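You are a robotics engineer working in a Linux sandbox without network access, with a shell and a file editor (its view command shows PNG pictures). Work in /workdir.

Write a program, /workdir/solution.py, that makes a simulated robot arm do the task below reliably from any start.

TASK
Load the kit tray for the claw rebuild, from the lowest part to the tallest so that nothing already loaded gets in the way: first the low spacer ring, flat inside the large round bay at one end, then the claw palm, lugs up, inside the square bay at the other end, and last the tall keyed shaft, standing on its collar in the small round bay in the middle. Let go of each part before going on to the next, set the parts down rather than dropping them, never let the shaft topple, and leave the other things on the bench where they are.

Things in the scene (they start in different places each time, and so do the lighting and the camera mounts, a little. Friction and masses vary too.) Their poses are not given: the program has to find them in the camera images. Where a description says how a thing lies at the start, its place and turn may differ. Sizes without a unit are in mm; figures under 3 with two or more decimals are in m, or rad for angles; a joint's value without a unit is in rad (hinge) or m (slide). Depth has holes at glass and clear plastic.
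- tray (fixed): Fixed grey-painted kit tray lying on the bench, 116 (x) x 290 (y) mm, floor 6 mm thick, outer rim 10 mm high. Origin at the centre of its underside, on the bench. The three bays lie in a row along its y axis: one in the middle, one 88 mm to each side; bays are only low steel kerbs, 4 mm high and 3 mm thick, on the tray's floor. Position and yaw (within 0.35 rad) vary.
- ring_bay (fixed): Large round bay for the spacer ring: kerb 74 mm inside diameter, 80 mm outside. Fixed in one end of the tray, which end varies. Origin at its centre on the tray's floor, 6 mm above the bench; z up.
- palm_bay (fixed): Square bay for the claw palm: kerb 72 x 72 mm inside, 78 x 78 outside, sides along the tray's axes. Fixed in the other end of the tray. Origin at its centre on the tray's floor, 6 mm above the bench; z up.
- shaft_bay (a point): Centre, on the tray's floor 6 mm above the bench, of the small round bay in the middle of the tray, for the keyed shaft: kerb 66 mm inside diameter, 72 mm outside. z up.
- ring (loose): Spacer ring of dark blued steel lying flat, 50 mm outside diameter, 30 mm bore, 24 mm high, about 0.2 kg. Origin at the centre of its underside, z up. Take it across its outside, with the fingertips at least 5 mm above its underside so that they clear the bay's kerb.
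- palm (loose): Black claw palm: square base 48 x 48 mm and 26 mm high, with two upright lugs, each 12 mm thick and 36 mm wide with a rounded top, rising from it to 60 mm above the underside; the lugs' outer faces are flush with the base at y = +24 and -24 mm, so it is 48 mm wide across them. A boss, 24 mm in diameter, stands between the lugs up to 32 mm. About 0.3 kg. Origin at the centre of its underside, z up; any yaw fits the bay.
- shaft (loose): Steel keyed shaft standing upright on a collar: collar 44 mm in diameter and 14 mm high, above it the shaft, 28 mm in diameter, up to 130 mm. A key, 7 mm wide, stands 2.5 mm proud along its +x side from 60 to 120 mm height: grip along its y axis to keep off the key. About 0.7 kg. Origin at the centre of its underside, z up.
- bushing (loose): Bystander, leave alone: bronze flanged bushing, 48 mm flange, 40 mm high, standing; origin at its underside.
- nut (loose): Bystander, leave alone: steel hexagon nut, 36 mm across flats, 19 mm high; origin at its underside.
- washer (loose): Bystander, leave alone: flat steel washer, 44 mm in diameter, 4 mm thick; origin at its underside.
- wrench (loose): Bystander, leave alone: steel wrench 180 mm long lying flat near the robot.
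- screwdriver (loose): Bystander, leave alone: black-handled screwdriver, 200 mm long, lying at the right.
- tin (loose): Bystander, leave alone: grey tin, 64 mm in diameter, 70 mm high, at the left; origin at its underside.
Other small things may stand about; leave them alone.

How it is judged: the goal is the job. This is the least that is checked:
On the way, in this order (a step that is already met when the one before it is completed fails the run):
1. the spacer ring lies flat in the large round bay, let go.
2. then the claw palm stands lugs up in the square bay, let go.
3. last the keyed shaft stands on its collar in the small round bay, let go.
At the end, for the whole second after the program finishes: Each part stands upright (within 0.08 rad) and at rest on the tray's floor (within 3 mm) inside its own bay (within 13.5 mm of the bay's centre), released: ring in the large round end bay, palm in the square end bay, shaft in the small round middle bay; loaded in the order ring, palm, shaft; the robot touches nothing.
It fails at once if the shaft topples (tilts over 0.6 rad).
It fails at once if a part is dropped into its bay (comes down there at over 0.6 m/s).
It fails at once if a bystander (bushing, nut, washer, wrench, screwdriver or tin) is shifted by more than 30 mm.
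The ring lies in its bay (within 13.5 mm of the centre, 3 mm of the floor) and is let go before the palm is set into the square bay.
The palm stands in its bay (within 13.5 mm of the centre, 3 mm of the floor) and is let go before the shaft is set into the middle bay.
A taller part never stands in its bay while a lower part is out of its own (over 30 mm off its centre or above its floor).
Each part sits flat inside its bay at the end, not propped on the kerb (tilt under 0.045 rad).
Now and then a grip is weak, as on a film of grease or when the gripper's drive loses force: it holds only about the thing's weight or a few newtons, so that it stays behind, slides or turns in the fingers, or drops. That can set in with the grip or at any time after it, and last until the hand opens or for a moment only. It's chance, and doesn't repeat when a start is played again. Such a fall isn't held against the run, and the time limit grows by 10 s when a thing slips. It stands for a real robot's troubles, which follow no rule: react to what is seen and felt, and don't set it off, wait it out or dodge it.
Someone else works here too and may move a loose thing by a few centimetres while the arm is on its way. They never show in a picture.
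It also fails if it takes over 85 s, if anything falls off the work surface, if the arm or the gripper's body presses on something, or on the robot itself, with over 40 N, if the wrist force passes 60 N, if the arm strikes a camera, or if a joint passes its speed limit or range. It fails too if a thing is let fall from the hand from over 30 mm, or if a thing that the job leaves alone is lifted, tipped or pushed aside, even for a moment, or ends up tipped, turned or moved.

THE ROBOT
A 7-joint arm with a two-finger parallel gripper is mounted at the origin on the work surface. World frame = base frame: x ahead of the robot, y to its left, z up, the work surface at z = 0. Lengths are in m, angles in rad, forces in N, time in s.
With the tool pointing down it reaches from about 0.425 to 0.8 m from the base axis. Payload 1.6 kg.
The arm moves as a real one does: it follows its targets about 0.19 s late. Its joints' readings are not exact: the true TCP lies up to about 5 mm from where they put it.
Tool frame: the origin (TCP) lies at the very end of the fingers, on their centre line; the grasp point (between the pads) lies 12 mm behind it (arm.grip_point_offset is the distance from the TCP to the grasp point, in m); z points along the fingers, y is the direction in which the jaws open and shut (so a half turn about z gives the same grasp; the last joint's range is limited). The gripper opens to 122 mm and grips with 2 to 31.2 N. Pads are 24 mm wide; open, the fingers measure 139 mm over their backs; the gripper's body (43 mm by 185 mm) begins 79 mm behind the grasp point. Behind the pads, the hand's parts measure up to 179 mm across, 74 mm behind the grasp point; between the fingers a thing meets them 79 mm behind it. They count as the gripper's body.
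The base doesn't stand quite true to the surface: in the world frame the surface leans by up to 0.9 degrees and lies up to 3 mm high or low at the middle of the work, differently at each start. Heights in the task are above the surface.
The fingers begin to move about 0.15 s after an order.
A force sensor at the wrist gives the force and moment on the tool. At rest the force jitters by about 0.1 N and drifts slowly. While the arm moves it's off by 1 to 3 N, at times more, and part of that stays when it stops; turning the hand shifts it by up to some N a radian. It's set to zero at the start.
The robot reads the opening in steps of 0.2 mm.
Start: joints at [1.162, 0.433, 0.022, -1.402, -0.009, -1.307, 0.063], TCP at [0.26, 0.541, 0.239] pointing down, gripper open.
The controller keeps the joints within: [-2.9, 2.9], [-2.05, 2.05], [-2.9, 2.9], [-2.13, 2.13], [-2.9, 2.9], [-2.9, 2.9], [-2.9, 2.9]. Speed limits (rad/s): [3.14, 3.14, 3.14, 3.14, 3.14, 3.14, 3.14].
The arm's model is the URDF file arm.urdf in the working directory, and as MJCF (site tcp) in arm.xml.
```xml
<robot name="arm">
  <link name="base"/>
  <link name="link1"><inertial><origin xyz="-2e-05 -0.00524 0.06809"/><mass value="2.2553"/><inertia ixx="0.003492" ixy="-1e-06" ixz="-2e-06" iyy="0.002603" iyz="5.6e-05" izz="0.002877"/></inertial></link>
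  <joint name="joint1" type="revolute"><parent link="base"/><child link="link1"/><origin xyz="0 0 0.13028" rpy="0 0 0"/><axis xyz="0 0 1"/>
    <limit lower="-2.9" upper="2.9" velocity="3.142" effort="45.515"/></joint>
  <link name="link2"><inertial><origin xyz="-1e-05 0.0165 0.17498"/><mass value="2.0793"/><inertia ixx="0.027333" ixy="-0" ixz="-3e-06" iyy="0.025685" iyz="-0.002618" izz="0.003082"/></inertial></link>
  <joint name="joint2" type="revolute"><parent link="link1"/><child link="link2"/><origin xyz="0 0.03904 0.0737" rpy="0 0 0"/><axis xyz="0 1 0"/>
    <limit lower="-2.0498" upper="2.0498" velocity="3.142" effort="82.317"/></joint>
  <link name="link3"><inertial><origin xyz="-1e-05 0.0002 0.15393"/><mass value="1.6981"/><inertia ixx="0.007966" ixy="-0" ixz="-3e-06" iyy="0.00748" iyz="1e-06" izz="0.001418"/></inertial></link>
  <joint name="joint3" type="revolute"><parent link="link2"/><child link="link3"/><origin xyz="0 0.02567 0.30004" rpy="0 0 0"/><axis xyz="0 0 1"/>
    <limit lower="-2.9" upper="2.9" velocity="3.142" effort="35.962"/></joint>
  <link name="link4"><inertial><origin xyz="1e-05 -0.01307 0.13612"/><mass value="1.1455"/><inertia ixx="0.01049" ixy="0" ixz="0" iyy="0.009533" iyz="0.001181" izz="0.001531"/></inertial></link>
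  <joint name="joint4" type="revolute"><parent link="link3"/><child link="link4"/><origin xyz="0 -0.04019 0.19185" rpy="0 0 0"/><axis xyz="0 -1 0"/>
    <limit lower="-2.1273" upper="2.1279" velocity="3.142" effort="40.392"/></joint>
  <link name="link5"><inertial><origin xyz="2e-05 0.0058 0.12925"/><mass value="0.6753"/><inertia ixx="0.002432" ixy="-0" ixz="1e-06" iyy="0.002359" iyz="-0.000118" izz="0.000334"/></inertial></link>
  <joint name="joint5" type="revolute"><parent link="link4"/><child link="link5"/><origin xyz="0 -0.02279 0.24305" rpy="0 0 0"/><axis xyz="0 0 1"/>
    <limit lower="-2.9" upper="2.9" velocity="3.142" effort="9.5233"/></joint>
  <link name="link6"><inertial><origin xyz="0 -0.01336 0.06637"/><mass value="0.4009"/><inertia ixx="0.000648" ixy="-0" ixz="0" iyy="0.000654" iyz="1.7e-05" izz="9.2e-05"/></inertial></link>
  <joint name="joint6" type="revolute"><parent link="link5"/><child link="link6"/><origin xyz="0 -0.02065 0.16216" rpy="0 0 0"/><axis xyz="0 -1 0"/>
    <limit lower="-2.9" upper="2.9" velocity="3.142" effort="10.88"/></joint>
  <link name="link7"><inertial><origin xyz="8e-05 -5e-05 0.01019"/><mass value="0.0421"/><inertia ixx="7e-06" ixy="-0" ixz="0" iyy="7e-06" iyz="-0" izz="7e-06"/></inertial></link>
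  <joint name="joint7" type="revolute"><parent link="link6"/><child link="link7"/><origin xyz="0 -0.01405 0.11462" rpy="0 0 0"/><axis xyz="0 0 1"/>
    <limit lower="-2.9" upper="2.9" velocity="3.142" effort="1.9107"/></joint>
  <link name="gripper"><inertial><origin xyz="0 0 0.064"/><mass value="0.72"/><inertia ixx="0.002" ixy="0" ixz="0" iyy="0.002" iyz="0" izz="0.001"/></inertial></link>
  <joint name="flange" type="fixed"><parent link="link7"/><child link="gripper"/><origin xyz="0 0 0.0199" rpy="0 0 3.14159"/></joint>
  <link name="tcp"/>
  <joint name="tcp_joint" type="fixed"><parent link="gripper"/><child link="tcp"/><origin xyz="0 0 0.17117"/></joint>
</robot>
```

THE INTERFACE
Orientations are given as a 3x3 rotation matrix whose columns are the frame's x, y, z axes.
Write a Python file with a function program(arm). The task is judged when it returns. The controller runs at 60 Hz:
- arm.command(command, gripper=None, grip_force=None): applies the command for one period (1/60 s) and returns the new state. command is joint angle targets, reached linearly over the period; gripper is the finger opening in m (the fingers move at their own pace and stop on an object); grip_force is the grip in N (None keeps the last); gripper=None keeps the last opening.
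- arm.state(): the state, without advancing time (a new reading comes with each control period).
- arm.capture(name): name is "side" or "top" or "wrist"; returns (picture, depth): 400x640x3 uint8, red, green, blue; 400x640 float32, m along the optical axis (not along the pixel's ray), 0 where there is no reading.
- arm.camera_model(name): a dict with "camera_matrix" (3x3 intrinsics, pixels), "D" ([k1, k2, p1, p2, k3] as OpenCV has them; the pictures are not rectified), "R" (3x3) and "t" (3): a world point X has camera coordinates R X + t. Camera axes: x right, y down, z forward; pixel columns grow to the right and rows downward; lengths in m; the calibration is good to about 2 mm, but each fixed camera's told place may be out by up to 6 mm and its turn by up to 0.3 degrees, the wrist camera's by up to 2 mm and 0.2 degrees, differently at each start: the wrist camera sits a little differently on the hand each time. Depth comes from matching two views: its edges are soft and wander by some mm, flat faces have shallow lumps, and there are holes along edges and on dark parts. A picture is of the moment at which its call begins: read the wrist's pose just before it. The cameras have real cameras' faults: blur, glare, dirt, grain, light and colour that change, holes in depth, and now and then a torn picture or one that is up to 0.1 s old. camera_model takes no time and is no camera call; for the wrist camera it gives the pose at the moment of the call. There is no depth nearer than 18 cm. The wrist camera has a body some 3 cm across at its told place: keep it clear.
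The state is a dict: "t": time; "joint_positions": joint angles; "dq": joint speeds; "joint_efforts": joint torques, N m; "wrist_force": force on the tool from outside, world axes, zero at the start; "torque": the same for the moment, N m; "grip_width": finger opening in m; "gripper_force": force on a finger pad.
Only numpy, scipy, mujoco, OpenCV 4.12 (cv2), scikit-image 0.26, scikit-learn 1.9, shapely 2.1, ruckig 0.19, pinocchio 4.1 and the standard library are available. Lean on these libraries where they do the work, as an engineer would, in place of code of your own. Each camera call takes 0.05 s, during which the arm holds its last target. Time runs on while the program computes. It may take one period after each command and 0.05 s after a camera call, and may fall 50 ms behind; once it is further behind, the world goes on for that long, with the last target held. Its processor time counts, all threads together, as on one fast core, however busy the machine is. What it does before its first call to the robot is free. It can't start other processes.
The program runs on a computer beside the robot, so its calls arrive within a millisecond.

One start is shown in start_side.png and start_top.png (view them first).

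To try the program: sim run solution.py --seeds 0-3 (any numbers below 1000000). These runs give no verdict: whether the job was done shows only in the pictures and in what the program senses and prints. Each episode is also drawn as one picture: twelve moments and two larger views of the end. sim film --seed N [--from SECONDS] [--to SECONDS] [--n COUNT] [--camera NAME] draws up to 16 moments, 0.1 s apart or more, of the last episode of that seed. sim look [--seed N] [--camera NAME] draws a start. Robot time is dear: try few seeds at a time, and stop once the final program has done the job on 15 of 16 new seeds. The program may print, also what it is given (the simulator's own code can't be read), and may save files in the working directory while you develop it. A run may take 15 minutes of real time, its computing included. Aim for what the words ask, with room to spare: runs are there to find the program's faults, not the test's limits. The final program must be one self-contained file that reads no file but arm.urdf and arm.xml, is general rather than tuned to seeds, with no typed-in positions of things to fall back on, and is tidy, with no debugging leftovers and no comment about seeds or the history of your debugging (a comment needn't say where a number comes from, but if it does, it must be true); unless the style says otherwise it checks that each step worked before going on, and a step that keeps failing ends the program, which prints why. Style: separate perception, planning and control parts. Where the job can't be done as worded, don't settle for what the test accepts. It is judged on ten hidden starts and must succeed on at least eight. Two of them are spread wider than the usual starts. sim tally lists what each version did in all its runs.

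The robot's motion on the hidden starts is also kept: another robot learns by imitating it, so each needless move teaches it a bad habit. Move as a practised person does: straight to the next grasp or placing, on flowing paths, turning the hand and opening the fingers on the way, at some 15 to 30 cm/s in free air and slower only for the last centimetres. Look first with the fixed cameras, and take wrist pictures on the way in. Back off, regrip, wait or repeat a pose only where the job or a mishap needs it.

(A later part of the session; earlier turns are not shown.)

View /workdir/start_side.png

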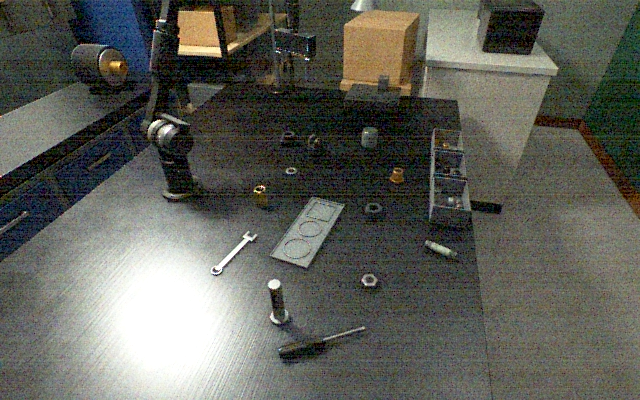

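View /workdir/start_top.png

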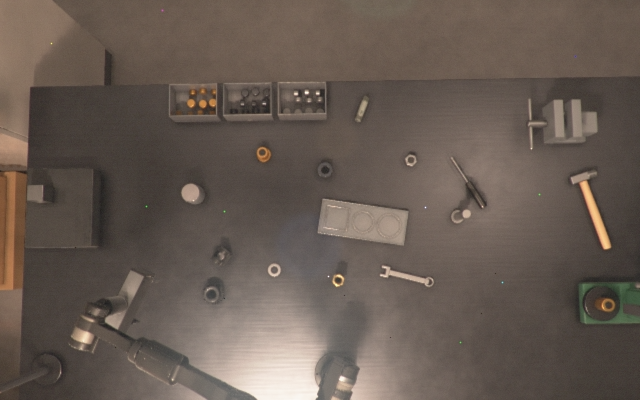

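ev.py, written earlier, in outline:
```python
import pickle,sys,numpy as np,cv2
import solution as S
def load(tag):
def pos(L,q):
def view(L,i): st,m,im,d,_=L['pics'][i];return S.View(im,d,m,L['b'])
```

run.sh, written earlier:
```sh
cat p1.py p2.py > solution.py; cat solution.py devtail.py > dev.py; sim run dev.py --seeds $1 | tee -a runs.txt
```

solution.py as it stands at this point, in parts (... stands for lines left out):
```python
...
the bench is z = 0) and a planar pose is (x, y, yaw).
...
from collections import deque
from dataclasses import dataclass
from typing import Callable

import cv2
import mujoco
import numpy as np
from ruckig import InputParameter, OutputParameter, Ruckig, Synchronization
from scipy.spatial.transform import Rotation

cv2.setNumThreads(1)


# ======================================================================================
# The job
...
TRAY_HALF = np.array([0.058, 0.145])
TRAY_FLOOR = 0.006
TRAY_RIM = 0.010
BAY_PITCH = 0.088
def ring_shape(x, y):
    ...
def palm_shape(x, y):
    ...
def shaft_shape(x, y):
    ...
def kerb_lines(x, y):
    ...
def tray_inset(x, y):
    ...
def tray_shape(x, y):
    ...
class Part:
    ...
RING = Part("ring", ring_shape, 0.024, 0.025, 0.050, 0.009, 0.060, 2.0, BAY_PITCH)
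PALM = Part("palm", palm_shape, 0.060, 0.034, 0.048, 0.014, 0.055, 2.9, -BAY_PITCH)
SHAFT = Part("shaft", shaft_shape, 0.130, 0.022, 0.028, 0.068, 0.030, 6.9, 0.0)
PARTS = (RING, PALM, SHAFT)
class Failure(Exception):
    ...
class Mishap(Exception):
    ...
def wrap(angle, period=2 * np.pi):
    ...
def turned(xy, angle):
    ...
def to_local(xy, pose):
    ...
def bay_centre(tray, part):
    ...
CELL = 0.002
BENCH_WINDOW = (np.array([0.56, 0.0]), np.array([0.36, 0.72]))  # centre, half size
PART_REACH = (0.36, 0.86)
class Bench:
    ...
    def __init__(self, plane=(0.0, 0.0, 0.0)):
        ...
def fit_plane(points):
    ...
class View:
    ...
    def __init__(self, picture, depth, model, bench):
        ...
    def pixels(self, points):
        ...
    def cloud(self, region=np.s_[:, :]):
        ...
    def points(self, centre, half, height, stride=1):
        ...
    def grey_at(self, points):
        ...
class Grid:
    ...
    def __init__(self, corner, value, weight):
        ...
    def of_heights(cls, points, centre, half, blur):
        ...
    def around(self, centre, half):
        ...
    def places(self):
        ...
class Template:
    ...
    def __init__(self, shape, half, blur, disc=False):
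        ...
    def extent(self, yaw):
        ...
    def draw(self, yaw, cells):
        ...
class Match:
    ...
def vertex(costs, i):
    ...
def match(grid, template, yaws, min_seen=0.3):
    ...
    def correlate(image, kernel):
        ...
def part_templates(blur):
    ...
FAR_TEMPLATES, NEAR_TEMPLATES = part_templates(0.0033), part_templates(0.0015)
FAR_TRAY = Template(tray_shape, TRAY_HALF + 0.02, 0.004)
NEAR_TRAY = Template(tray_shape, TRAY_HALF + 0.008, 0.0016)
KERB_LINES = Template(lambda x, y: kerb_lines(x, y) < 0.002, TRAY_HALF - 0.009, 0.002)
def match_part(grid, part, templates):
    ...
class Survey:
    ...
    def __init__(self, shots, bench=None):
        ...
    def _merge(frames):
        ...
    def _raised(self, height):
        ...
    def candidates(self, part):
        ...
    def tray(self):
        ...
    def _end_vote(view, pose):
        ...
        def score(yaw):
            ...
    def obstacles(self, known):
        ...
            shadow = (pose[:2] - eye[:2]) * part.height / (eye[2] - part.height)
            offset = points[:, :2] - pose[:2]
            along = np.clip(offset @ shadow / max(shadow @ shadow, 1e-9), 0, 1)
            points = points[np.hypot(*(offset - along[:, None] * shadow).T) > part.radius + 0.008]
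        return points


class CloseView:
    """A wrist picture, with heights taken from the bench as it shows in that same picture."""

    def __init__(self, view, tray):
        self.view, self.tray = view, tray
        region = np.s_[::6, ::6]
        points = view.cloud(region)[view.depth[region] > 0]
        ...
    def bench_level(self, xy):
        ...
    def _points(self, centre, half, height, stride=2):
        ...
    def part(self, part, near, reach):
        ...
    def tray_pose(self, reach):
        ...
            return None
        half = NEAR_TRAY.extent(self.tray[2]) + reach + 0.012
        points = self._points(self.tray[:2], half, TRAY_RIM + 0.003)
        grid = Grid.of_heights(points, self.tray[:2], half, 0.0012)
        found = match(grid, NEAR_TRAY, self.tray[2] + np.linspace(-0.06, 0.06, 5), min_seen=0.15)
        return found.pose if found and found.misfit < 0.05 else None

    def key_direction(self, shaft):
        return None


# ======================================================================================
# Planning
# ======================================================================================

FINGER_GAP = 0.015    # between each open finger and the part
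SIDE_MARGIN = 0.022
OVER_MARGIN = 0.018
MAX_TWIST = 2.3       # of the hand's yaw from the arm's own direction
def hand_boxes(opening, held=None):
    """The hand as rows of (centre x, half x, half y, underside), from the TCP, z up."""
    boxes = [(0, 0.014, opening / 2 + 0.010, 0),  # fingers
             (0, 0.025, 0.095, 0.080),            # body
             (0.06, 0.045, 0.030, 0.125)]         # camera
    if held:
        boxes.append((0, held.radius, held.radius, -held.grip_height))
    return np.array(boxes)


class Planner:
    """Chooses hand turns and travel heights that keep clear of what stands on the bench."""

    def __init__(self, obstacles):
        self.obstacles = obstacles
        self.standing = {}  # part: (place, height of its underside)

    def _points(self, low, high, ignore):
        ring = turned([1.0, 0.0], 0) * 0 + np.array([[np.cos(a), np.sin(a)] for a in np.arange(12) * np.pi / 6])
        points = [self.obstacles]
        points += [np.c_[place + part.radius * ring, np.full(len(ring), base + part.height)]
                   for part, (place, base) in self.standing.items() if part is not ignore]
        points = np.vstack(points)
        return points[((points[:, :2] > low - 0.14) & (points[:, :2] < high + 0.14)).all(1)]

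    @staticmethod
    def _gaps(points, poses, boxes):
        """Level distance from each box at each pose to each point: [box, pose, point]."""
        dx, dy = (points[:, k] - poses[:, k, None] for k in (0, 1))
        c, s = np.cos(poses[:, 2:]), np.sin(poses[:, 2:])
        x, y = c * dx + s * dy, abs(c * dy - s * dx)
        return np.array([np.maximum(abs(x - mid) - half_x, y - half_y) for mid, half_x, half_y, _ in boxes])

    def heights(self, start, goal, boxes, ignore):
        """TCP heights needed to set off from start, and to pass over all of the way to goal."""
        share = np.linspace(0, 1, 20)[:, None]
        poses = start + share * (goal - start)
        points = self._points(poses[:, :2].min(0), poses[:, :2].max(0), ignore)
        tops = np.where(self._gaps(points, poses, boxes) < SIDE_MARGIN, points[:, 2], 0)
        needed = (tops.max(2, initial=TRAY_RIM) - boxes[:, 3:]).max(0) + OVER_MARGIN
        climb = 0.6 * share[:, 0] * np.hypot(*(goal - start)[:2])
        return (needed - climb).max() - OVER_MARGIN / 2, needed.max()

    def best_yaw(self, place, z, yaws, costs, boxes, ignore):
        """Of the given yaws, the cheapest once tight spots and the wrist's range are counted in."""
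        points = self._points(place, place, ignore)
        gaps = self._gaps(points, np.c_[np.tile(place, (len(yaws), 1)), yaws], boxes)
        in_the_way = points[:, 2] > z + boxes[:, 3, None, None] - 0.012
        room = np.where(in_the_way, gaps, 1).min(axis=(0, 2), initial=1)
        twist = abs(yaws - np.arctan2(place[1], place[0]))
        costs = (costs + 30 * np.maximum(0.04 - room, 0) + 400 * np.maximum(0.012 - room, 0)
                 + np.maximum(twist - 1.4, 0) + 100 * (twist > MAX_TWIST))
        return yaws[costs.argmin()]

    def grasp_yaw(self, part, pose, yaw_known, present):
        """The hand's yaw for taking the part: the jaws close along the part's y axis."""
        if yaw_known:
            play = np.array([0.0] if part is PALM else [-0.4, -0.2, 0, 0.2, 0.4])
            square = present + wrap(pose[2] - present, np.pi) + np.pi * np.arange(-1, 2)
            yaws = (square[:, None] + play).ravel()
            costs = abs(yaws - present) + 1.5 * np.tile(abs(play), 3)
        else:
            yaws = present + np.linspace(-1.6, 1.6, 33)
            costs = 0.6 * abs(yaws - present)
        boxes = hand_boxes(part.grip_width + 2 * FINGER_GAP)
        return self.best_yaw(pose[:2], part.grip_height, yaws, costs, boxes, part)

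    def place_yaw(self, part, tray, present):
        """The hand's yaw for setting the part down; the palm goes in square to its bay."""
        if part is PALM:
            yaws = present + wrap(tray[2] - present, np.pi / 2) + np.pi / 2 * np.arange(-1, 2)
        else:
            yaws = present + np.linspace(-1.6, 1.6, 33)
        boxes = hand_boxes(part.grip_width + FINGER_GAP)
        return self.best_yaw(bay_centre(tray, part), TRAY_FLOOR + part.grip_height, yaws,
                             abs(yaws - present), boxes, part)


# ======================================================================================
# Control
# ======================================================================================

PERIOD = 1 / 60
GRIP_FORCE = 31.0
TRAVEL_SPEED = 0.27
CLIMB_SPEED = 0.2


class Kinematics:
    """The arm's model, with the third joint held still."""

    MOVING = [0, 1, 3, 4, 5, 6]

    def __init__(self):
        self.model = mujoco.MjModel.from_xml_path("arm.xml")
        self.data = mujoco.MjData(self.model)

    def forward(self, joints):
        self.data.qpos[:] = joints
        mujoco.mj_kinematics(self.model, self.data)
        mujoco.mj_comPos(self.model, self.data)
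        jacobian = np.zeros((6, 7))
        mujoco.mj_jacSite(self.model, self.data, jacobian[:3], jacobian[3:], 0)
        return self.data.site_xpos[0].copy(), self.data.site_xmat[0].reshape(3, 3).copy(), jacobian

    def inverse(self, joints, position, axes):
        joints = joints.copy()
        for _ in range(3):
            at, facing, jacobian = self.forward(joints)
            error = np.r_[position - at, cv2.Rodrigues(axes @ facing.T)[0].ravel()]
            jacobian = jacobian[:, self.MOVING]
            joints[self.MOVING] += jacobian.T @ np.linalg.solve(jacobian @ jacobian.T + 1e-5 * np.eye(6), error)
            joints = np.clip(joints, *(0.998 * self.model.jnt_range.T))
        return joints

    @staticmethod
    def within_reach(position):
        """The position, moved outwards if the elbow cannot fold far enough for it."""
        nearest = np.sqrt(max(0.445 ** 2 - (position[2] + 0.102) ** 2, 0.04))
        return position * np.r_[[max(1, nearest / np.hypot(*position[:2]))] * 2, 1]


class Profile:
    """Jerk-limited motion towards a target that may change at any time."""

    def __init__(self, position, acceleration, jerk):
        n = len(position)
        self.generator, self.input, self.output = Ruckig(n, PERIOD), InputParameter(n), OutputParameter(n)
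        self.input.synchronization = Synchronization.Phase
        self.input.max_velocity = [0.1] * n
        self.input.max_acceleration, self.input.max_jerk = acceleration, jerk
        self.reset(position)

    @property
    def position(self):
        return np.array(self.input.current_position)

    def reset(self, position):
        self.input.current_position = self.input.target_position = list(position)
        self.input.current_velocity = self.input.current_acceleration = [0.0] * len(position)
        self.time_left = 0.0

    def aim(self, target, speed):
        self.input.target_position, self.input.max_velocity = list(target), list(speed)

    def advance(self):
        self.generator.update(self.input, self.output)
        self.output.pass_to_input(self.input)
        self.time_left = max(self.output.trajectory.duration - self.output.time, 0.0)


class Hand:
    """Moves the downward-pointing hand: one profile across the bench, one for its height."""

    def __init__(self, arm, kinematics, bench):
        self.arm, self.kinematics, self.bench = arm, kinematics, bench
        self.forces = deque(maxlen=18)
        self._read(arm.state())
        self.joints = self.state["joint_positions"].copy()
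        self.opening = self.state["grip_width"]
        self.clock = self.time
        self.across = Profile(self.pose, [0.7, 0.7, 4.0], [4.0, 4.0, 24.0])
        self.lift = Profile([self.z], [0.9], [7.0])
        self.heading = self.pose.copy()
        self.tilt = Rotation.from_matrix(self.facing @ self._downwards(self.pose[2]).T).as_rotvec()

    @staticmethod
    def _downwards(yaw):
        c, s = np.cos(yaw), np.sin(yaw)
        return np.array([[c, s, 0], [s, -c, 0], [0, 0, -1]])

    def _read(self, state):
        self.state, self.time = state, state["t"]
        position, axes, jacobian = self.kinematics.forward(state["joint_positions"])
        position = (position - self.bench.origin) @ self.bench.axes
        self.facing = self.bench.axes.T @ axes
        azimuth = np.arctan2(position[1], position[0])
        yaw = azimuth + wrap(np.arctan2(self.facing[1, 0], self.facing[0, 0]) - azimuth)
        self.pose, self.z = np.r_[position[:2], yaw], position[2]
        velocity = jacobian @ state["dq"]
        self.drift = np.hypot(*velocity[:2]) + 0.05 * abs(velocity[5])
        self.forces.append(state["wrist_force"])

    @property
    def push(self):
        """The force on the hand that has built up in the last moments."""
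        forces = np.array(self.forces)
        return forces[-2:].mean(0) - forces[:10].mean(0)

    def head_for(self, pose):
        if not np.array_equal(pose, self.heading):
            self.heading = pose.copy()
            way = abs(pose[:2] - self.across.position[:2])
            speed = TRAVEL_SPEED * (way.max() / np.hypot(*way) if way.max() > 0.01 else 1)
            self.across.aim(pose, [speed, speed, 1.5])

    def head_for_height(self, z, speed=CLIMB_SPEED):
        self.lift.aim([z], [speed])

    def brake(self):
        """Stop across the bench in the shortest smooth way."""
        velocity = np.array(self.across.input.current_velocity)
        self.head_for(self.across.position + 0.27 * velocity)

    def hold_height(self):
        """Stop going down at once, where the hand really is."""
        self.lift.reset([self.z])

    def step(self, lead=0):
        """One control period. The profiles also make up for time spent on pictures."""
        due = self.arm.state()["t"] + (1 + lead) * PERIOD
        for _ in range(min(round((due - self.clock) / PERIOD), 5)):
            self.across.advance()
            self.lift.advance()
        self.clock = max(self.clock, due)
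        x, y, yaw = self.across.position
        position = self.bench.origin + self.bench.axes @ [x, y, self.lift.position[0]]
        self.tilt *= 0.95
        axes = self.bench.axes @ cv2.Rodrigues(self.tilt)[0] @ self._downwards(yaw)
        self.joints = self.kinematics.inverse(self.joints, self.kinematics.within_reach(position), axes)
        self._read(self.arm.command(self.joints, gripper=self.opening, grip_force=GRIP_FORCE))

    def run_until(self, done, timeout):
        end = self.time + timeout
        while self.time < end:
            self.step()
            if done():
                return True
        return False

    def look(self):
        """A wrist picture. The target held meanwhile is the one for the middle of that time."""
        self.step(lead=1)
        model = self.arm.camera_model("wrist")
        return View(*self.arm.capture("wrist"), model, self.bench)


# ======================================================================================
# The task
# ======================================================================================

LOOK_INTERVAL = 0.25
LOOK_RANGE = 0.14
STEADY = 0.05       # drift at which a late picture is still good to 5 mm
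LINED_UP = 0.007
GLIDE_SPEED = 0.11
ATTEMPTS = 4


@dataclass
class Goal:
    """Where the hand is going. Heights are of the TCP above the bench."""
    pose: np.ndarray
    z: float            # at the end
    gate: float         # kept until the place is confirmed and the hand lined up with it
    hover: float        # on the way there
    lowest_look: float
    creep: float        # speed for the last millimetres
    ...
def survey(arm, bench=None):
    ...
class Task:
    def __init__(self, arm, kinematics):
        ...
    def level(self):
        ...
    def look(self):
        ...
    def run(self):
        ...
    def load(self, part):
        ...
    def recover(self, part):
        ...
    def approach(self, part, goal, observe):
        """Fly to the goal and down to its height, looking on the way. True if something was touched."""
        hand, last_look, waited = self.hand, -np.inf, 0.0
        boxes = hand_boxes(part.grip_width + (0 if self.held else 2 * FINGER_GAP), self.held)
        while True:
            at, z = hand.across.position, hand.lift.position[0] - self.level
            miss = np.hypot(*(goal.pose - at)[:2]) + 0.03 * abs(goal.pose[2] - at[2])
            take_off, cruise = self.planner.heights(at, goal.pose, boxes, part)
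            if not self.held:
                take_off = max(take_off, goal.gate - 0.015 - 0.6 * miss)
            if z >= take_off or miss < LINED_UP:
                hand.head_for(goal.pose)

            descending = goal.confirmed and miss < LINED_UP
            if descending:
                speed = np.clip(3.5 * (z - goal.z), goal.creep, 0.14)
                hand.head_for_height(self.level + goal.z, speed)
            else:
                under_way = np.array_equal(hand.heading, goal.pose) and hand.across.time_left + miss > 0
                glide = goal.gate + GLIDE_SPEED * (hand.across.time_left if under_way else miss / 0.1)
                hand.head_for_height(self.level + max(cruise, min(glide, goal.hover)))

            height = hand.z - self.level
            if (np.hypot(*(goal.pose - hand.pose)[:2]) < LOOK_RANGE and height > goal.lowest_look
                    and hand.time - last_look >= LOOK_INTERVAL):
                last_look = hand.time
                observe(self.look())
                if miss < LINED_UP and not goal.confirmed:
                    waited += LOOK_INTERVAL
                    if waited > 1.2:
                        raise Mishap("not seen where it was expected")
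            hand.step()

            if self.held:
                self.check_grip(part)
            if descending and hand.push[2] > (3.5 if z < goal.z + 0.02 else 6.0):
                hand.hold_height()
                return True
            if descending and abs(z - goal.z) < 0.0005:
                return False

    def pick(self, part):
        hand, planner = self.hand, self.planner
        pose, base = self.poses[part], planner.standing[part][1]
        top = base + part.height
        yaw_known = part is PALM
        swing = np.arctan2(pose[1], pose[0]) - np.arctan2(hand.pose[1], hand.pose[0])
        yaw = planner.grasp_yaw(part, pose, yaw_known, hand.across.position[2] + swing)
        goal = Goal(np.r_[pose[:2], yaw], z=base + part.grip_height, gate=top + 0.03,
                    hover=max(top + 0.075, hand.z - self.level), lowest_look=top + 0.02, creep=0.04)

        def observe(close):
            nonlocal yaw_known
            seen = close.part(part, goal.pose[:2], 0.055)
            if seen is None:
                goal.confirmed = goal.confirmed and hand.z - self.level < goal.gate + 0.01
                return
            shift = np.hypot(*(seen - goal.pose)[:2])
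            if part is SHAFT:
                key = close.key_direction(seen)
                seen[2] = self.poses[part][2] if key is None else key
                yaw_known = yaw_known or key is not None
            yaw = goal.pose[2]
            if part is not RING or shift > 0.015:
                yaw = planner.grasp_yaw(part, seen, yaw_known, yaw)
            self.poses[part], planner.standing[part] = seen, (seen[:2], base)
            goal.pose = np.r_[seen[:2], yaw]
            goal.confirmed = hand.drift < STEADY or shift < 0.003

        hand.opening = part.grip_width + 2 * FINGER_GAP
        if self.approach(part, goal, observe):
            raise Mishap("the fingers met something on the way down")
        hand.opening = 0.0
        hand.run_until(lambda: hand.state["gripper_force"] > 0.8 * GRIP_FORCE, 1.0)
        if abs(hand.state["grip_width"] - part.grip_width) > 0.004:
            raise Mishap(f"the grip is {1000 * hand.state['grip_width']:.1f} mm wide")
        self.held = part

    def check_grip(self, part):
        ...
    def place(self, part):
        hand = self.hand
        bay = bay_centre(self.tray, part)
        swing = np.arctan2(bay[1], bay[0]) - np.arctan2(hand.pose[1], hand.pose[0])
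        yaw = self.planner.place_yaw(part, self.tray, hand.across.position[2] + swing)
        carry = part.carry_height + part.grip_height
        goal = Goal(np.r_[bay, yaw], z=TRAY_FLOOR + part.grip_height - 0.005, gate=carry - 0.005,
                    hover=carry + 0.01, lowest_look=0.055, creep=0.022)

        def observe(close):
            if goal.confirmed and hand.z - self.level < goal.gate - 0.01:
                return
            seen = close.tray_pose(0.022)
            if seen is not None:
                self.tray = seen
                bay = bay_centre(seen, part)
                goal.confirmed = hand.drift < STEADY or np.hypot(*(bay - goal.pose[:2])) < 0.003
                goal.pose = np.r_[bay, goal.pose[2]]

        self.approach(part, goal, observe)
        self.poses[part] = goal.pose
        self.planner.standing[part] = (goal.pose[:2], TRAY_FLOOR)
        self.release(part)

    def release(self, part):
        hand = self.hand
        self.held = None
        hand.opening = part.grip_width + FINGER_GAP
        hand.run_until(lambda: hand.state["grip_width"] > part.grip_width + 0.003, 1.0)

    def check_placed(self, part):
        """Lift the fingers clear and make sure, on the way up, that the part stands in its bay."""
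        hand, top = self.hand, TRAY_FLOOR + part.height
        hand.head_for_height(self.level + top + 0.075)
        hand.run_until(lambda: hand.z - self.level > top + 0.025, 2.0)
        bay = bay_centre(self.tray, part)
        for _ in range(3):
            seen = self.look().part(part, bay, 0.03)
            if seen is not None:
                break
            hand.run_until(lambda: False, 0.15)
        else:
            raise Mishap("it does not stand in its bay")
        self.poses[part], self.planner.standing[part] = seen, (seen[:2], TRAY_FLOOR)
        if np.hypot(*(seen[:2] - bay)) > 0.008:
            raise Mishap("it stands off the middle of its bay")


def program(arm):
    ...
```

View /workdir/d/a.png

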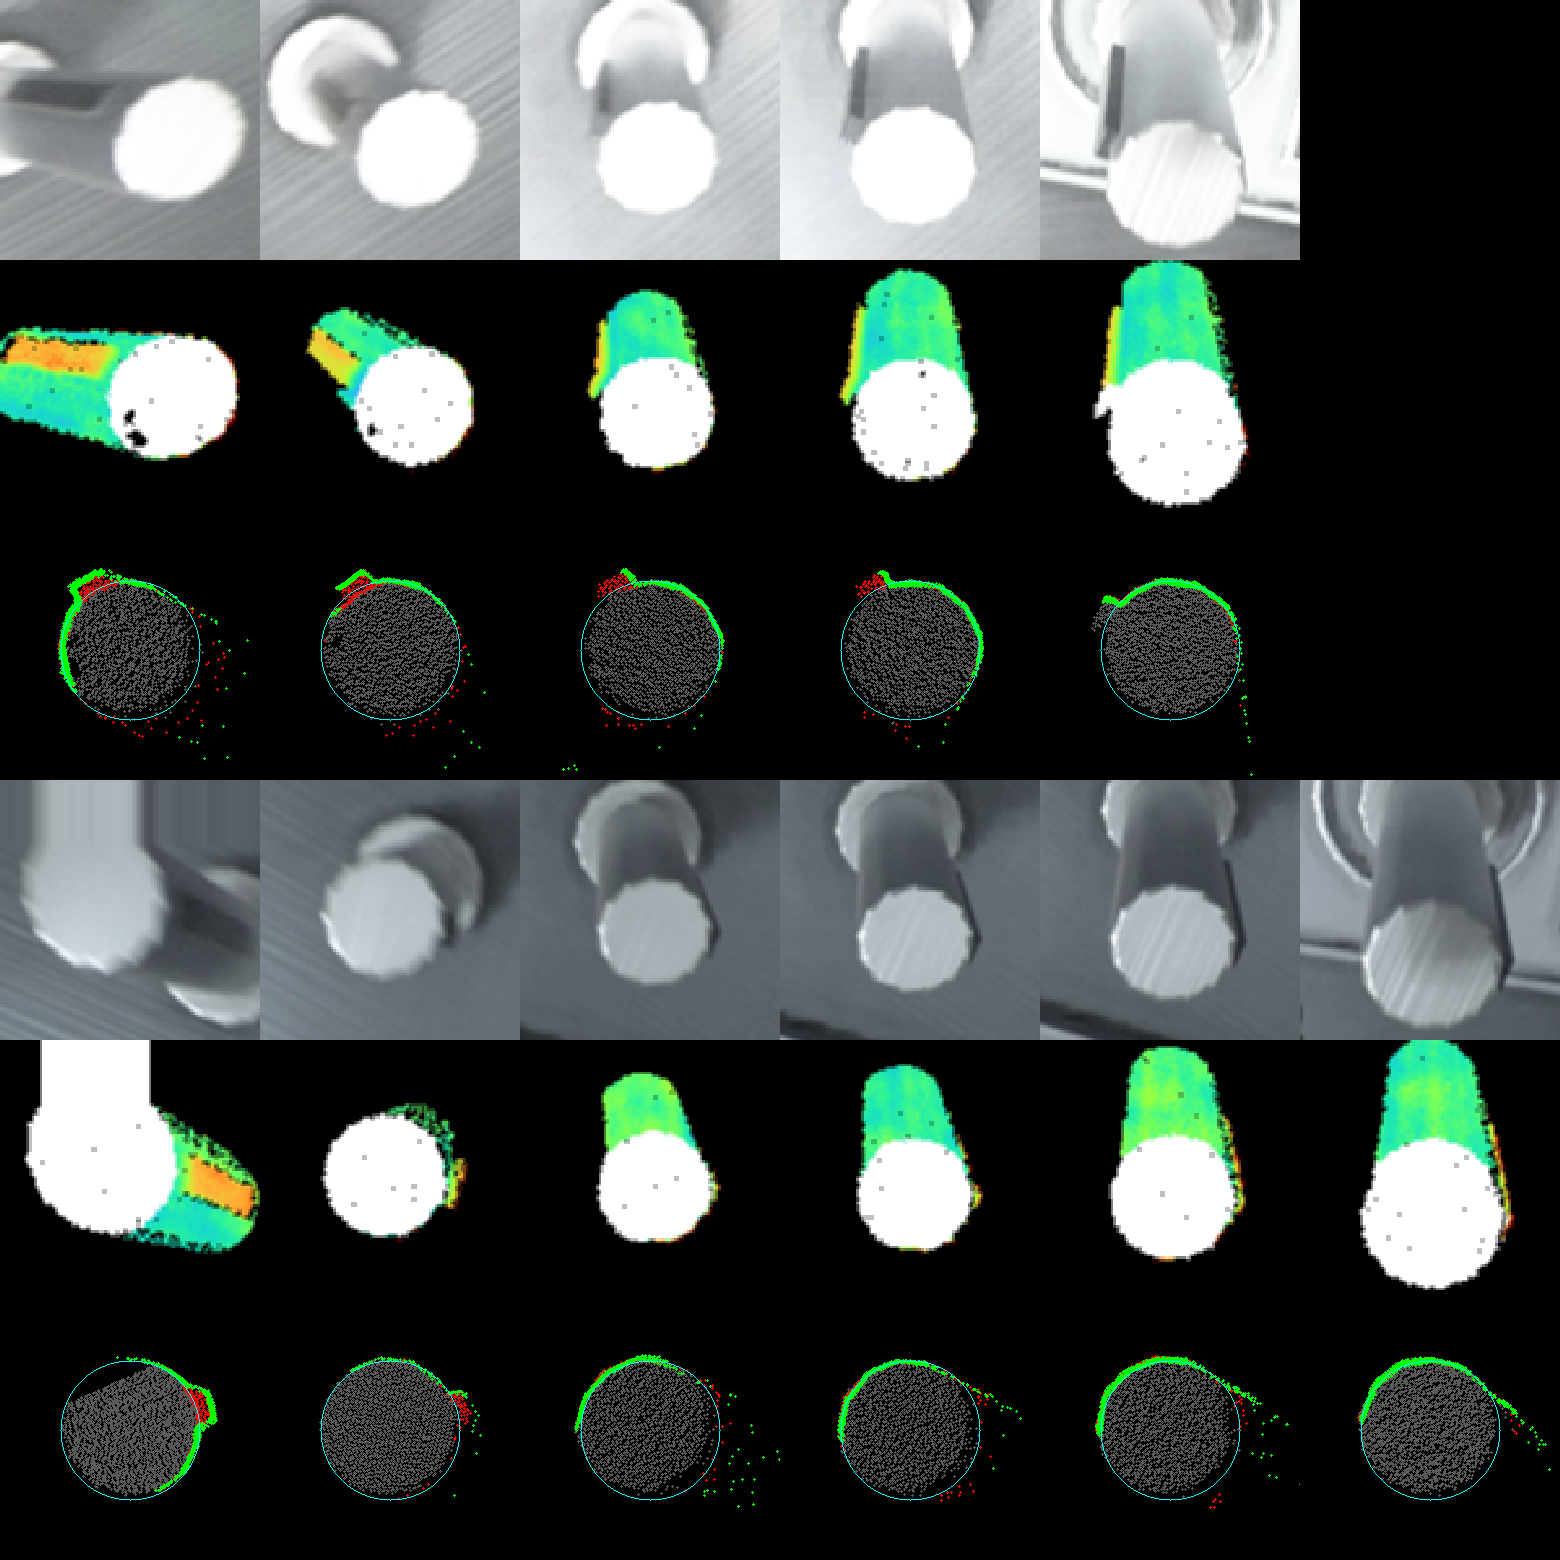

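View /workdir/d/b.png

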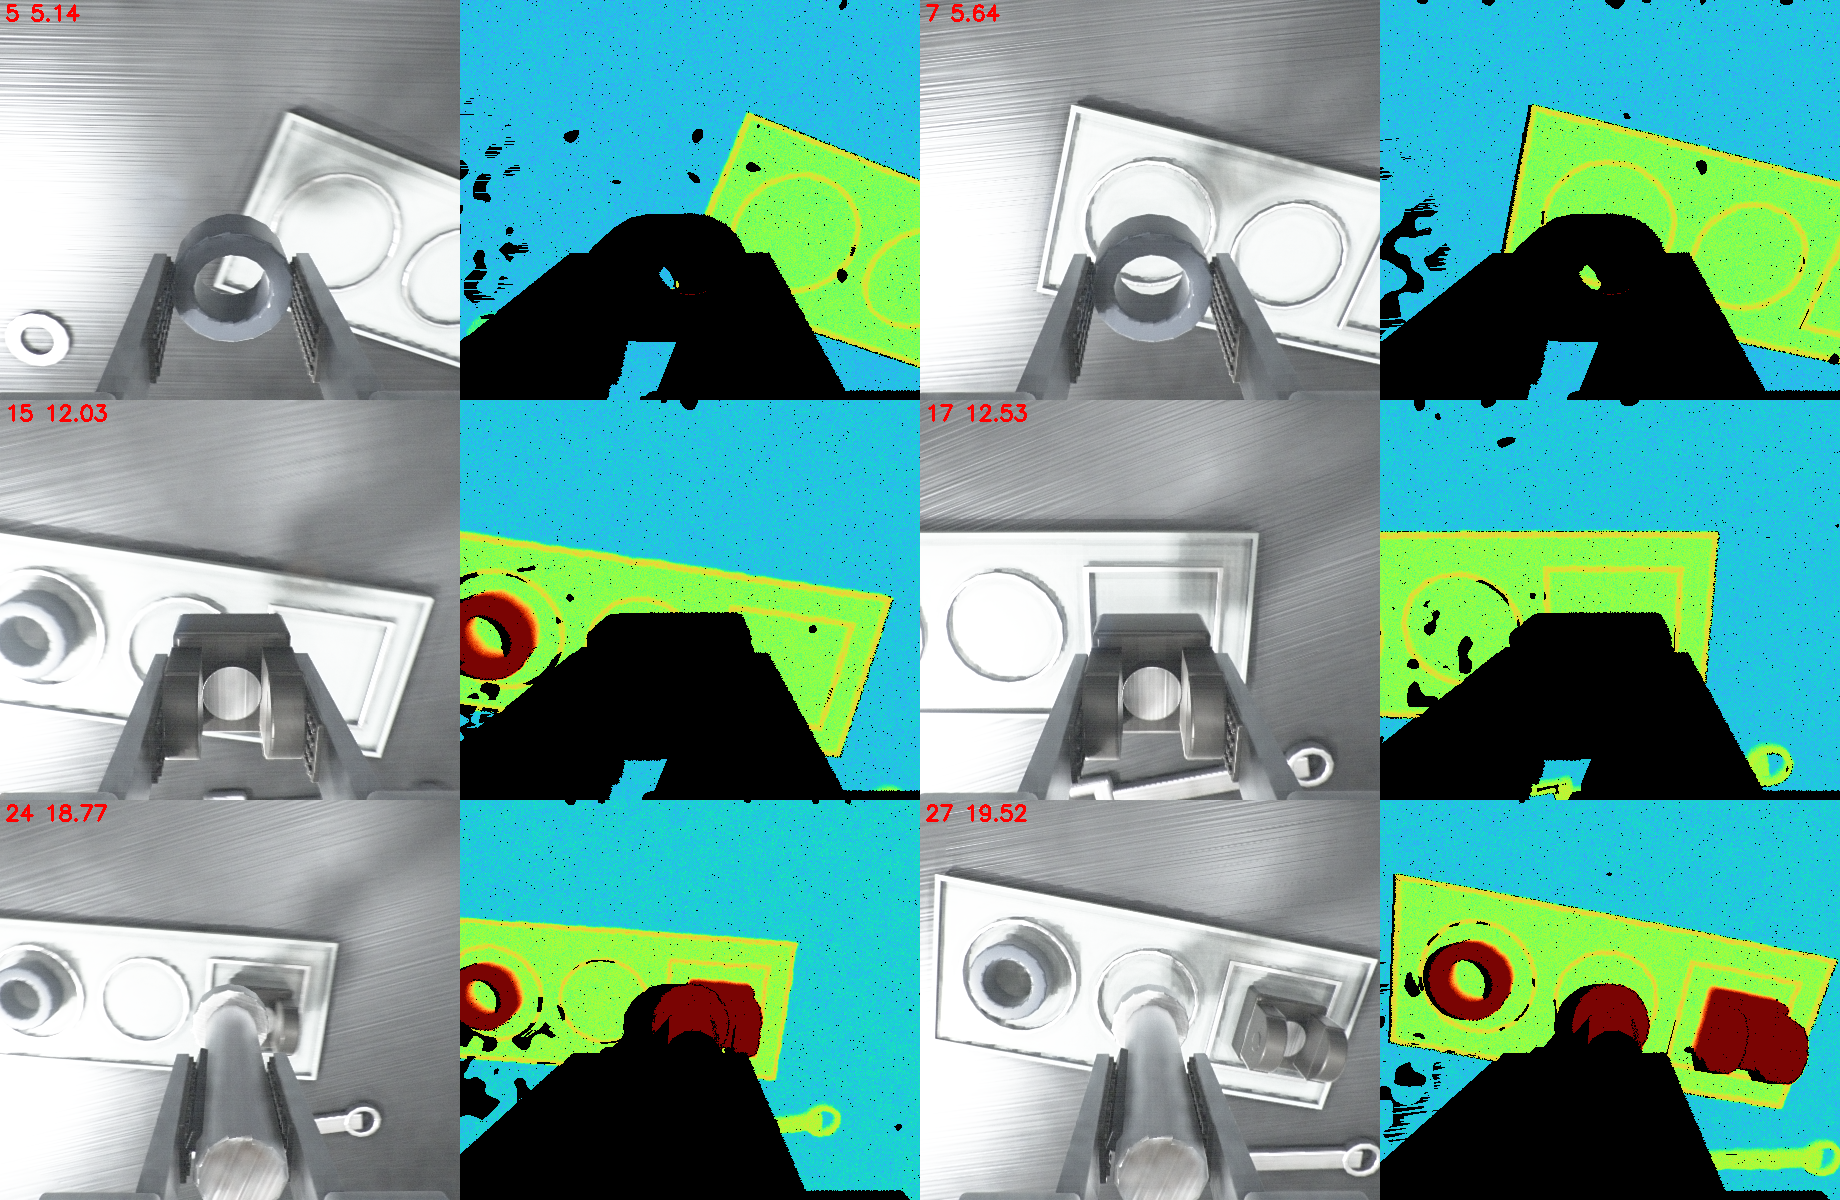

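```bash
cd /workdir; python3 - <<'E'
s=open('p2.py').read()
def rep(a,b,n=1):
    global s
    assert s.count(a)>=1,a
    s=s.replace(a,b)
rep('''    def key_direction(self, shaft):
        return None
''','''    def key_evidence(self, place, base):
        """For each of KEY_ANGLES: up to 1 if the shaft's key shows there, down to -1 if there is air."""
        view = self.view
        base += self.bench_level(place)
        near = view.points(place, np.full(2, 0.02), base + 0.135)
        wall = near[(near[:, 2] > base + 0.03) & (near[:, 2] < base + 0.115), :2]
        if len(wall) > 100:
            place = place + least_squares(lambda shift: np.hypot(*(wall - place - shift).T) - 0.014,
                                          np.zeros(2), loss="cauchy", f_scale=0.0004, max_nfev=8).x
        angle, z = np.meshgrid(KEY_ANGLES, base + np.linspace(0.066, 0.118, 24), indexing="ij")
        probes = np.dstack([place[0] + 0.0155 * np.cos(angle), place[1] + 0.0155 * np.sin(angle), z])
        u, v = np.moveaxis(np.rint(view.pixels(probes)).astype(int), -1, 0)
        inside = (u >= 0) & (u < view.depth.shape[1]) & (v >= 0) & (v < view.depth.shape[0])
        depth = view.depth[v * inside, u * inside] * inside
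        beyond = depth - (probes - view.eye) @ view.axes[2]

        # How far each line of sight would go on past its probe if the shaft had no key.
        sight = probes - view.eye
        start, step = probes[..., :2] - place, sight[..., :2]
        a, b = (step ** 2).sum(-1), (start * step).sum(-1)
        square = b ** 2 - a * ((start ** 2).sum(-1) - 0.0144 ** 2)
        enter, leave = ((-b + sign * np.sqrt(abs(square))) / a for sign in (-1, 1))
        at_top = (base + SHAFT.height - z) / sight[..., 2]
        hidden = (square > 0) & (enter < 0) & (leave > at_top)
        grazing = (square < 0) | (enter < 0)
        solid = beyond < np.where(grazing, 0.02, 0.0005)
        return ((depth > 0) * ~hidden * np.where(solid, 1, -1)).mean(1)
''')
rep('''    def grasp_yaw(self, part, pose, yaw_known, present):
        """The hand's yaw for taking the part: the jaws close along the part's y axis."""
        if yaw_known:
            play = np.array([0.0] if part is PALM else [-0.4, -0.2, 0, 0.2, 0.4])
            square = present + wrap(pose[2] - present, np.pi) + np.pi * np.arange(-1, 2)
            yaws = (square[:, None] + play).ravel()
            costs = abs(yaws - present) + 1.5 * np.tile(abs(play), 3)
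        else:
            yaws = present + np.linspace(-1.6, 1.6, 33)
            costs = 0.6 * abs(yaws - present)
''','''    def grasp_yaw(self, part, pose, key_evidence, present):
        """The hand's yaw for taking the part: across the palm's lugs, and off the shaft's key."""
        if part is PALM:
            yaws = present + wrap(pose[2] - present, np.pi) + np.pi * np.arange(-1, 2)
        else:
            yaws = present + np.linspace(-2.0, 2.0, 41)
        costs = 0.6 * abs(yaws - present)
        if part is SHAFT:
            chance = softmax(10 * key_evidence)
            costs += 8 * np.minimum(np.sin(yaws[:, None] - KEY_ANGLES) ** 2, 0.6) @ chance
''')
rep("ring = turned([1.0, 0.0], 0) * 0 + np.array([[np.cos(a), np.sin(a)] for a in np.arange(12) * np.pi / 6])","ring = np.c_[np.cos(np.arange(12) * np.pi / 6), np.sin(np.arange(12) * np.pi / 6)]")
rep('''        yaw_known = part is PALM
''','''        key = np.zeros(len(KEY_ANGLES))
''')
rep("part, pose, yaw_known, hand","part, pose, key, hand")
rep("            nonlocal yaw_known\n","")
rep('''                key = close.key_direction(seen)
                seen[2] = self.poses[part][2] if key is None else key
                yaw_known = yaw_known or key is not None
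''','''                key[:] += close.key_evidence(seen[:2], base)
''')
rep("seen, yaw_known, yaw","seen, key, yaw")
rep('''        self.input.target_position, self.input.max_velocity = list(target), list(speed)
''','''        self.input.control_interface = ControlInterface.Position
        self.input.target_position, self.input.max_velocity = list(target), list(speed)
        self.input.target_velocity = [0.0] * len(target)

    def run_at(self, velocity):
        self.input.control_interface = ControlInterface.Velocity
        self.input.target_velocity = list(velocity)
''')
rep('''        self.input.max_velocity = [0.1] * n
''','')
rep('''        self.input.current_position = self.input.target_position = list(position)
''','''        self.aim(position, [0.1] * len(position))
        self.input.current_position = list(position)
''')
rep('''    def head_for_height(self, z, speed=CLIMB_SPEED):
        self.lift.aim([z], [speed])
''','''    def head_for_height(self, z):
        """A climb starts gently: joints that stick at first would otherwise pull the hand aside."""
        at = self.lift.position[0]
        if self.lift.input.current_velocity[0] <= 0:
            self.climb_start = at
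        speed = min(0.035 + 9 * (at - self.climb_start), CLIMB_SPEED) if z > at else CLIMB_SPEED
        self.lift.aim([z], [speed])

    def sink_to(self, z, slow_at, creep):
        """Go down to z, slowing to the creeping speed by the height slow_at."""
        at = self.lift.position[0]
        if at - z > 0.004:
            self.lift.run_at([-np.clip(4 * (at - slow_at), creep, 0.15)])
        else:
            self.lift.aim([z], [max(creep, abs(self.lift.input.current_velocity[0]))])
''')
rep("        self.heading = self.pose.copy()\n","        self.heading, self.climb_start = self.pose.copy(), self.z\n")
rep('''                speed = np.clip(3.5 * (z - goal.z), goal.creep, 0.14)
                hand.head_for_height(self.level + goal.z, speed)
''','''                hand.sink_to(self.level + goal.z, self.level + goal.slow_at, goal.creep)
''')
rep("    creep: float  ","    slow_at: float\n    creep: float  ")
rep("creep=0.04)","slow_at=base + part.grip_height, creep=0.04)")
rep("creep=0.022)","slow_at=TRAY_FLOOR + part.grip_height + 0.003, creep=0.022)")
rep('''        hand.head_for_height(self.level + top + 0.075)
        hand.run_until(lambda: hand.z - self.level > top + 0.025, 2.0)
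''','''        while hand.z - self.level < top + 0.025:
            hand.head_for_height(self.level + top + 0.06)
            hand.step()
''')
rep("        hand.opening = part.grip_width + FINGER_GAP\n","        hand.opening = part.grip_width + 2 * FINGER_GAP\n")
rep("boxes = hand_boxes(part.grip_width + FINGER_GAP)","boxes = hand_boxes(part.grip_width + 2 * FINGER_GAP)")
rep("class CloseView:","KEY_ANGLES = np.radians(np.arange(0, 360, 10))\n\n\nclass CloseView:")
open('p2.py','w').write(s)
s=open('p1.py').read()
rep("from ruckig import I","from ruckig import ControlInterface, I")
rep("from scipy.spatial.transform import Rotation","from scipy.optimize import least_squares\nfrom scipy.spatial.transform import Rotation\nfrom scipy.special import softmax")
open('p1.py','w').write(s)
E
cat p1.py p2.py > solution.py; sed -i 's/key_direction/key_evidence/' devtail.py
cat > k2.py <<'E'
from ev import *
import time
def ch(e): return ''.join('#' if x>.5 else '+' if x>.2 else ',' if x>.05 else ' ' if x>-.05 else '.' if x>-.3 else '-' for x in e)
for tag in sys.argv[1:]:
    L=load(tag);print(tag,[(round(e[0],1),'%.1f'%(1e3*[l for l in L['log'] if l[0]['t']>e[0]+.1][0][0]['grip_width'])) for e in L['ev'] if e[2]=='pick' and e[3]=='shaft'])
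    for t,i,n,p,r,m,dt,x in L['ev']:
        if n=='part' and p=='shaft' and r is not None:
            v=view(L,i);c=S.CloseView(v,x[0]);t0=time.time();e=c.key_evidence(r[:2],.006*(S.tray_inset(*S.to_local(r[:2],x[0]))>0))
            print('%5.2f |%s| %d %.2f yaw %.0f %dms'%(t,ch(e),e.argmax()*10,e.max(),pos(L,L['pics'][i][0]['joint_positions'])[3],1e3*(time.time()-t0)))
E
python3 k2.py 10128 52763
```

```text
10128 [(17.1, '29.8')]
14.96 |--+##-------                   -----| 30 1.00 yaw -29 34ms
15.21 |--##+                       +-------| 20 1.00 yaw -34 14ms
15.46 |--#####+               .------------| 20 1.00 yaw -38 12ms
15.71 |--#####                ----.--------| 30 1.00 yaw -39 14ms
21.26 |-----#####                ----.-----| 50 1.00 yaw -8 15ms
52763 [(21.4, '29.5')]
19.06 |--                 .-..-----##.-----| 280 1.00 yaw 25 16ms
19.31 |------                   ..####----.| 280 1.00 yaw 31 11ms
19.56 |---------                      .----| 90 0.00 yaw 35 11ms
19.81 |----------                     .----| 100 0.00 yaw 37 12ms
20.06 |---------                     #+----| 300 0.71 yaw 38 12ms
24.39 |--------                     #+-----| 290 0.92 yaw 28 16ms
```

```bash
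cd /workdir; bash run.sh 2-7 | grep -v -e drawn -e printed; python3 k2.py 52763 >/dev/null; python3 k2.py $(grep TAG runs.txt | tail -6 | awk '{print $2}')
```

```text
seed 2: stopped at 11.27 s: the program stopped with an error, or used up its computing time (11.27 s, 0.13 s of it while the program computed)
  peaks (forces smoothed over 0.04 s; joint_speed as a share of its limit): {'wrist_N': 7.44, 'joint_speed': 0.4}; upsets: ['ring was moved 19 mm at 2.8 s']
    Traceback (most recent call last):
      File "/workdir/dev.py", line 974, in program
        try: _prog(_P)
             ~~~~~^^^^
      File "/workdir/dev.py", line 936, in program
        Task(arm, kinematics).run()
        ~~~~~~~~~~~~~~~~~~~~~~~~~^^
      File "/workdir/dev.py", line 968, in _run
        _T.append(self);_L['bench']=(self.hand.bench.axes,self.hand.bench.origin);_L['init']=({p.name:v.copy() for p,v in self.poses.items()},self.tray.copy());_r(self)
                                                                                                                                                                ~~^^^^^^
      File "/workdir/dev.py", line 784, in run
        self.load(part)
        ~~~~~~~~~^^^^^^
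      File "/workdir/dev.py", line 791, in load
        self.place(part)
        ~~~~~~~~~~^^^^^^
      File "/workdir/dev.py", line 903, in place
        self.approach(part, goal, observe)
        ~~~~~~~~~~~~~^^^^^^^^^^^^^^^^^^^^^
      File "/workdir/dev.py", line 956, in g
        _last=None;t=_tm.process_time();r=f(self,*a,**k)
                                          ~^^^^^^^^^^^^^
      File "/workdir/dev.py", line 836, in approach
        hand.step()
        ~~~~~~~~~^^
      File "/workdir/dev.py", line 699, in step
        self.lift.advance()
        ~~~~~~~~~~~~~~~~~^^
      File "/workdir/dev.py", line 619, in advance
        self.generator.update(self.input, self.output)
        ~~~~~~~~~~~~~~~~~~~~~^^^^^^^^^^^^^^^^^^^^^^^^^
    ruckig.RuckigError: 
    [ruckig] maximum velocity limit -1.054343 of DoF 0 should be larger than or equal to zero.
    8.2 s: the ring is in its bay
    TAG 42500
seed 3: ran (7.79 s, 0.14 s of it while the program computed)
  peaks (forces smoothed over 0.04 s; joint_speed as a share of its limit): {'wrist_N': 3.02, 'joint_speed': 0.44}; upsets: ['ring was moved 25 mm at 2.6 s']
    5.4 s: ring: it slipped out of the fingers
    Stopped: stop
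    TAG 96344
seed 4: stopped at 16.75 s: the program stopped with an error, or used up its computing time (16.75 s, 0.12 s of it while the program computed)
  peaks (forces smoothed over 0.04 s; joint_speed as a share of its limit): {'wrist_N': 7.46, 'joint_speed': 0.48}
    Traceback (most recent call last):
      File "/workdir/dev.py", line 974, in program
        try: _prog(_P)
             ~~~~~^^^^
      File "/workdir/dev.py", line 936, in program
        Task(arm, kinematics).run()
        ~~~~~~~~~~~~~~~~~~~~~~~~~^^
      File "/workdir/dev.py", line 968, in _run
        _T.append(self);_L['bench']=(self.hand.bench.axes,self.hand.bench.origin);_L['init']=({p.name:v.copy() for p,v in self.poses.items()},self.tray.copy());_r(self)
                                                                                                                                                                ~~^^^^^^
      File "/workdir/dev.py", line 784, in run
        self.load(part)
        ~~~~~~~~~^^^^^^
      File "/workdir/dev.py", line 791, in load
        self.place(part)
        ~~~~~~~~~~^^^^^^
      File "/workdir/dev.py", line 903, in place
        self.approach(part, goal, observe)
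        ~~~~~~~~~~~~~^^^^^^^^^^^^^^^^^^^^^
      File "/workdir/dev.py", line 956, in g
        _last=None;t=_tm.process_time();r=f(self,*a,**k)
                                          ~^^^^^^^^^^^^^
      File "/workdir/dev.py", line 836, in approach
        hand.step()
        ~~~~~~~~~^^
      File "/workdir/dev.py", line 699, in step
        self.lift.advance()
        ~~~~~~~~~~~~~~~~~^^
      File "/workdir/dev.py", line 619, in advance
        self.generator.update(self.input, self.output)
        ~~~~~~~~~~~~~~~~~~~~~^^^^^^^^^^^^^^^^^^^^^^^^^
    ruckig.RuckigError: 
    [ruckig] maximum velocity limit -1.198495 of DoF 0 should be larger than or equal to zero.
    6.8 s: the ring is in its bay
    13.2 s: the palm is in its bay
    TAG 72693
seed 5: stopped at 5.28 s: the program stopped with an error, or used up its computing time (5.28 s, 0.13 s of it while the program computed)
  peaks (forces smoothed over 0.04 s; joint_speed as a share of its limit): {'wrist_N': 1.33, 'joint_speed': 0.21}
    Traceback (most recent call last):
      File "/workdir/dev.py", line 974, in program
        try: _prog(_P)
             ~~~~~^^^^
      File "/workdir/dev.py", line 936, in program
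        Task(arm, kinematics).run()
        ~~~~~~~~~~~~~~~~~~~~~~~~~^^
      File "/workdir/dev.py", line 968, in _run
        _T.append(self);_L['bench']=(self.hand.bench.axes,self.hand.bench.origin);_L['init']=({p.name:v.copy() for p,v in self.poses.items()},self.tray.copy());_r(self)
                                                                                                                                                                ~~^^^^^^
      File "/workdir/dev.py", line 784, in run
        self.load(part)
        ~~~~~~~~~^^^^^^
      File "/workdir/dev.py", line 791, in load
        self.place(part)
        ~~~~~~~~~~^^^^^^
      File "/workdir/dev.py", line 903, in place
        self.approach(part, goal, observe)
        ~~~~~~~~~~~~~^^^^^^^^^^^^^^^^^^^^^
      File "/workdir/dev.py", line 956, in g
        _last=None;t=_tm.process_time();r=f(self,*a,**k)
                                          ~^^^^^^^^^^^^^
      File "/workdir/dev.py", line 836, in approach
        hand.step()
        ~~~~~~~~~^^
      File "/workdir/dev.py", line 699, in step
        self.lift.advance()
        ~~~~~~~~~~~~~~~~~^^
      File "/workdir/dev.py", line 619, in advance
        self.generator.update(self.input, self.output)
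        ~~~~~~~~~~~~~~~~~~~~~^^^^^^^^^^^^^^^^^^^^^^^^^
    ruckig.RuckigError: 
    [ruckig] maximum velocity limit -0.751845 of DoF 0 should be larger than or equal to zero.
    TAG 65806
seed 6: stopped at 23.72 s: the program stopped with an error, or used up its computing time (23.72 s, 0.14 s of it while the program computed)
  peaks (forces smoothed over 0.04 s; joint_speed as a share of its limit): {'wrist_N': 8.01, 'joint_speed': 0.41}
    Traceback (most recent call last):
      File "/workdir/dev.py", line 977, in program
        _pk.dump(_L,open('d/r_%s.pkl'%tag,'wb'))
        ~~~~~~~~^^^^^^^^^^^^^^^^^^^^^^^^^^^^^^^^
    OSError: [Errno 27] File too large
    8.6 s: the ring is in its bay
    16.4 s: the palm is in its bay
    23.6 s: the shaft is in its bay
    TAG 63783
seed 7: stopped at 22.58 s: the program stopped with an error, or used up its computing time (22.58 s, 0.22 s of it while the program computed)
  peaks (forces smoothed over 0.04 s; joint_speed as a share of its limit): {'wrist_N': 8.06, 'joint_speed': 0.42}
    Traceback (most recent call last):
      File "/workdir/dev.py", line 977, in program
        _pk.dump(_L,open('d/r_%s.pkl'%tag,'wb'))
        ~~~~~~~~^^^^^^^^^^^^^^^^^^^^^^^^^^^^^^^^
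    OSError: [Errno 27] File too large
    7.7 s: the ring is in its bay
    15.2 s: the palm is in its bay
    22.4 s: the shaft is in its bay
    TAG 67518
6 run
42500 []
96344 []
Traceback (most recent call last):
  File "/workdir/k2.py", line 5, in <module>
    L=load(tag);print(tag,[(round(e[0],1),'%.1f'%(1e3*[l for l in L['log'] if l[0]['t']>e[0]+.1][0][0]['grip_width'])) for e in L['ev'] if e[2]=='pick' and e[3]=='shaft'])
                                                      ~~~~~~~~~~~~~~~~~~~~~~~~~~~~~~~~~~~~~~~~~~^^^
IndexError: list index out of range
```

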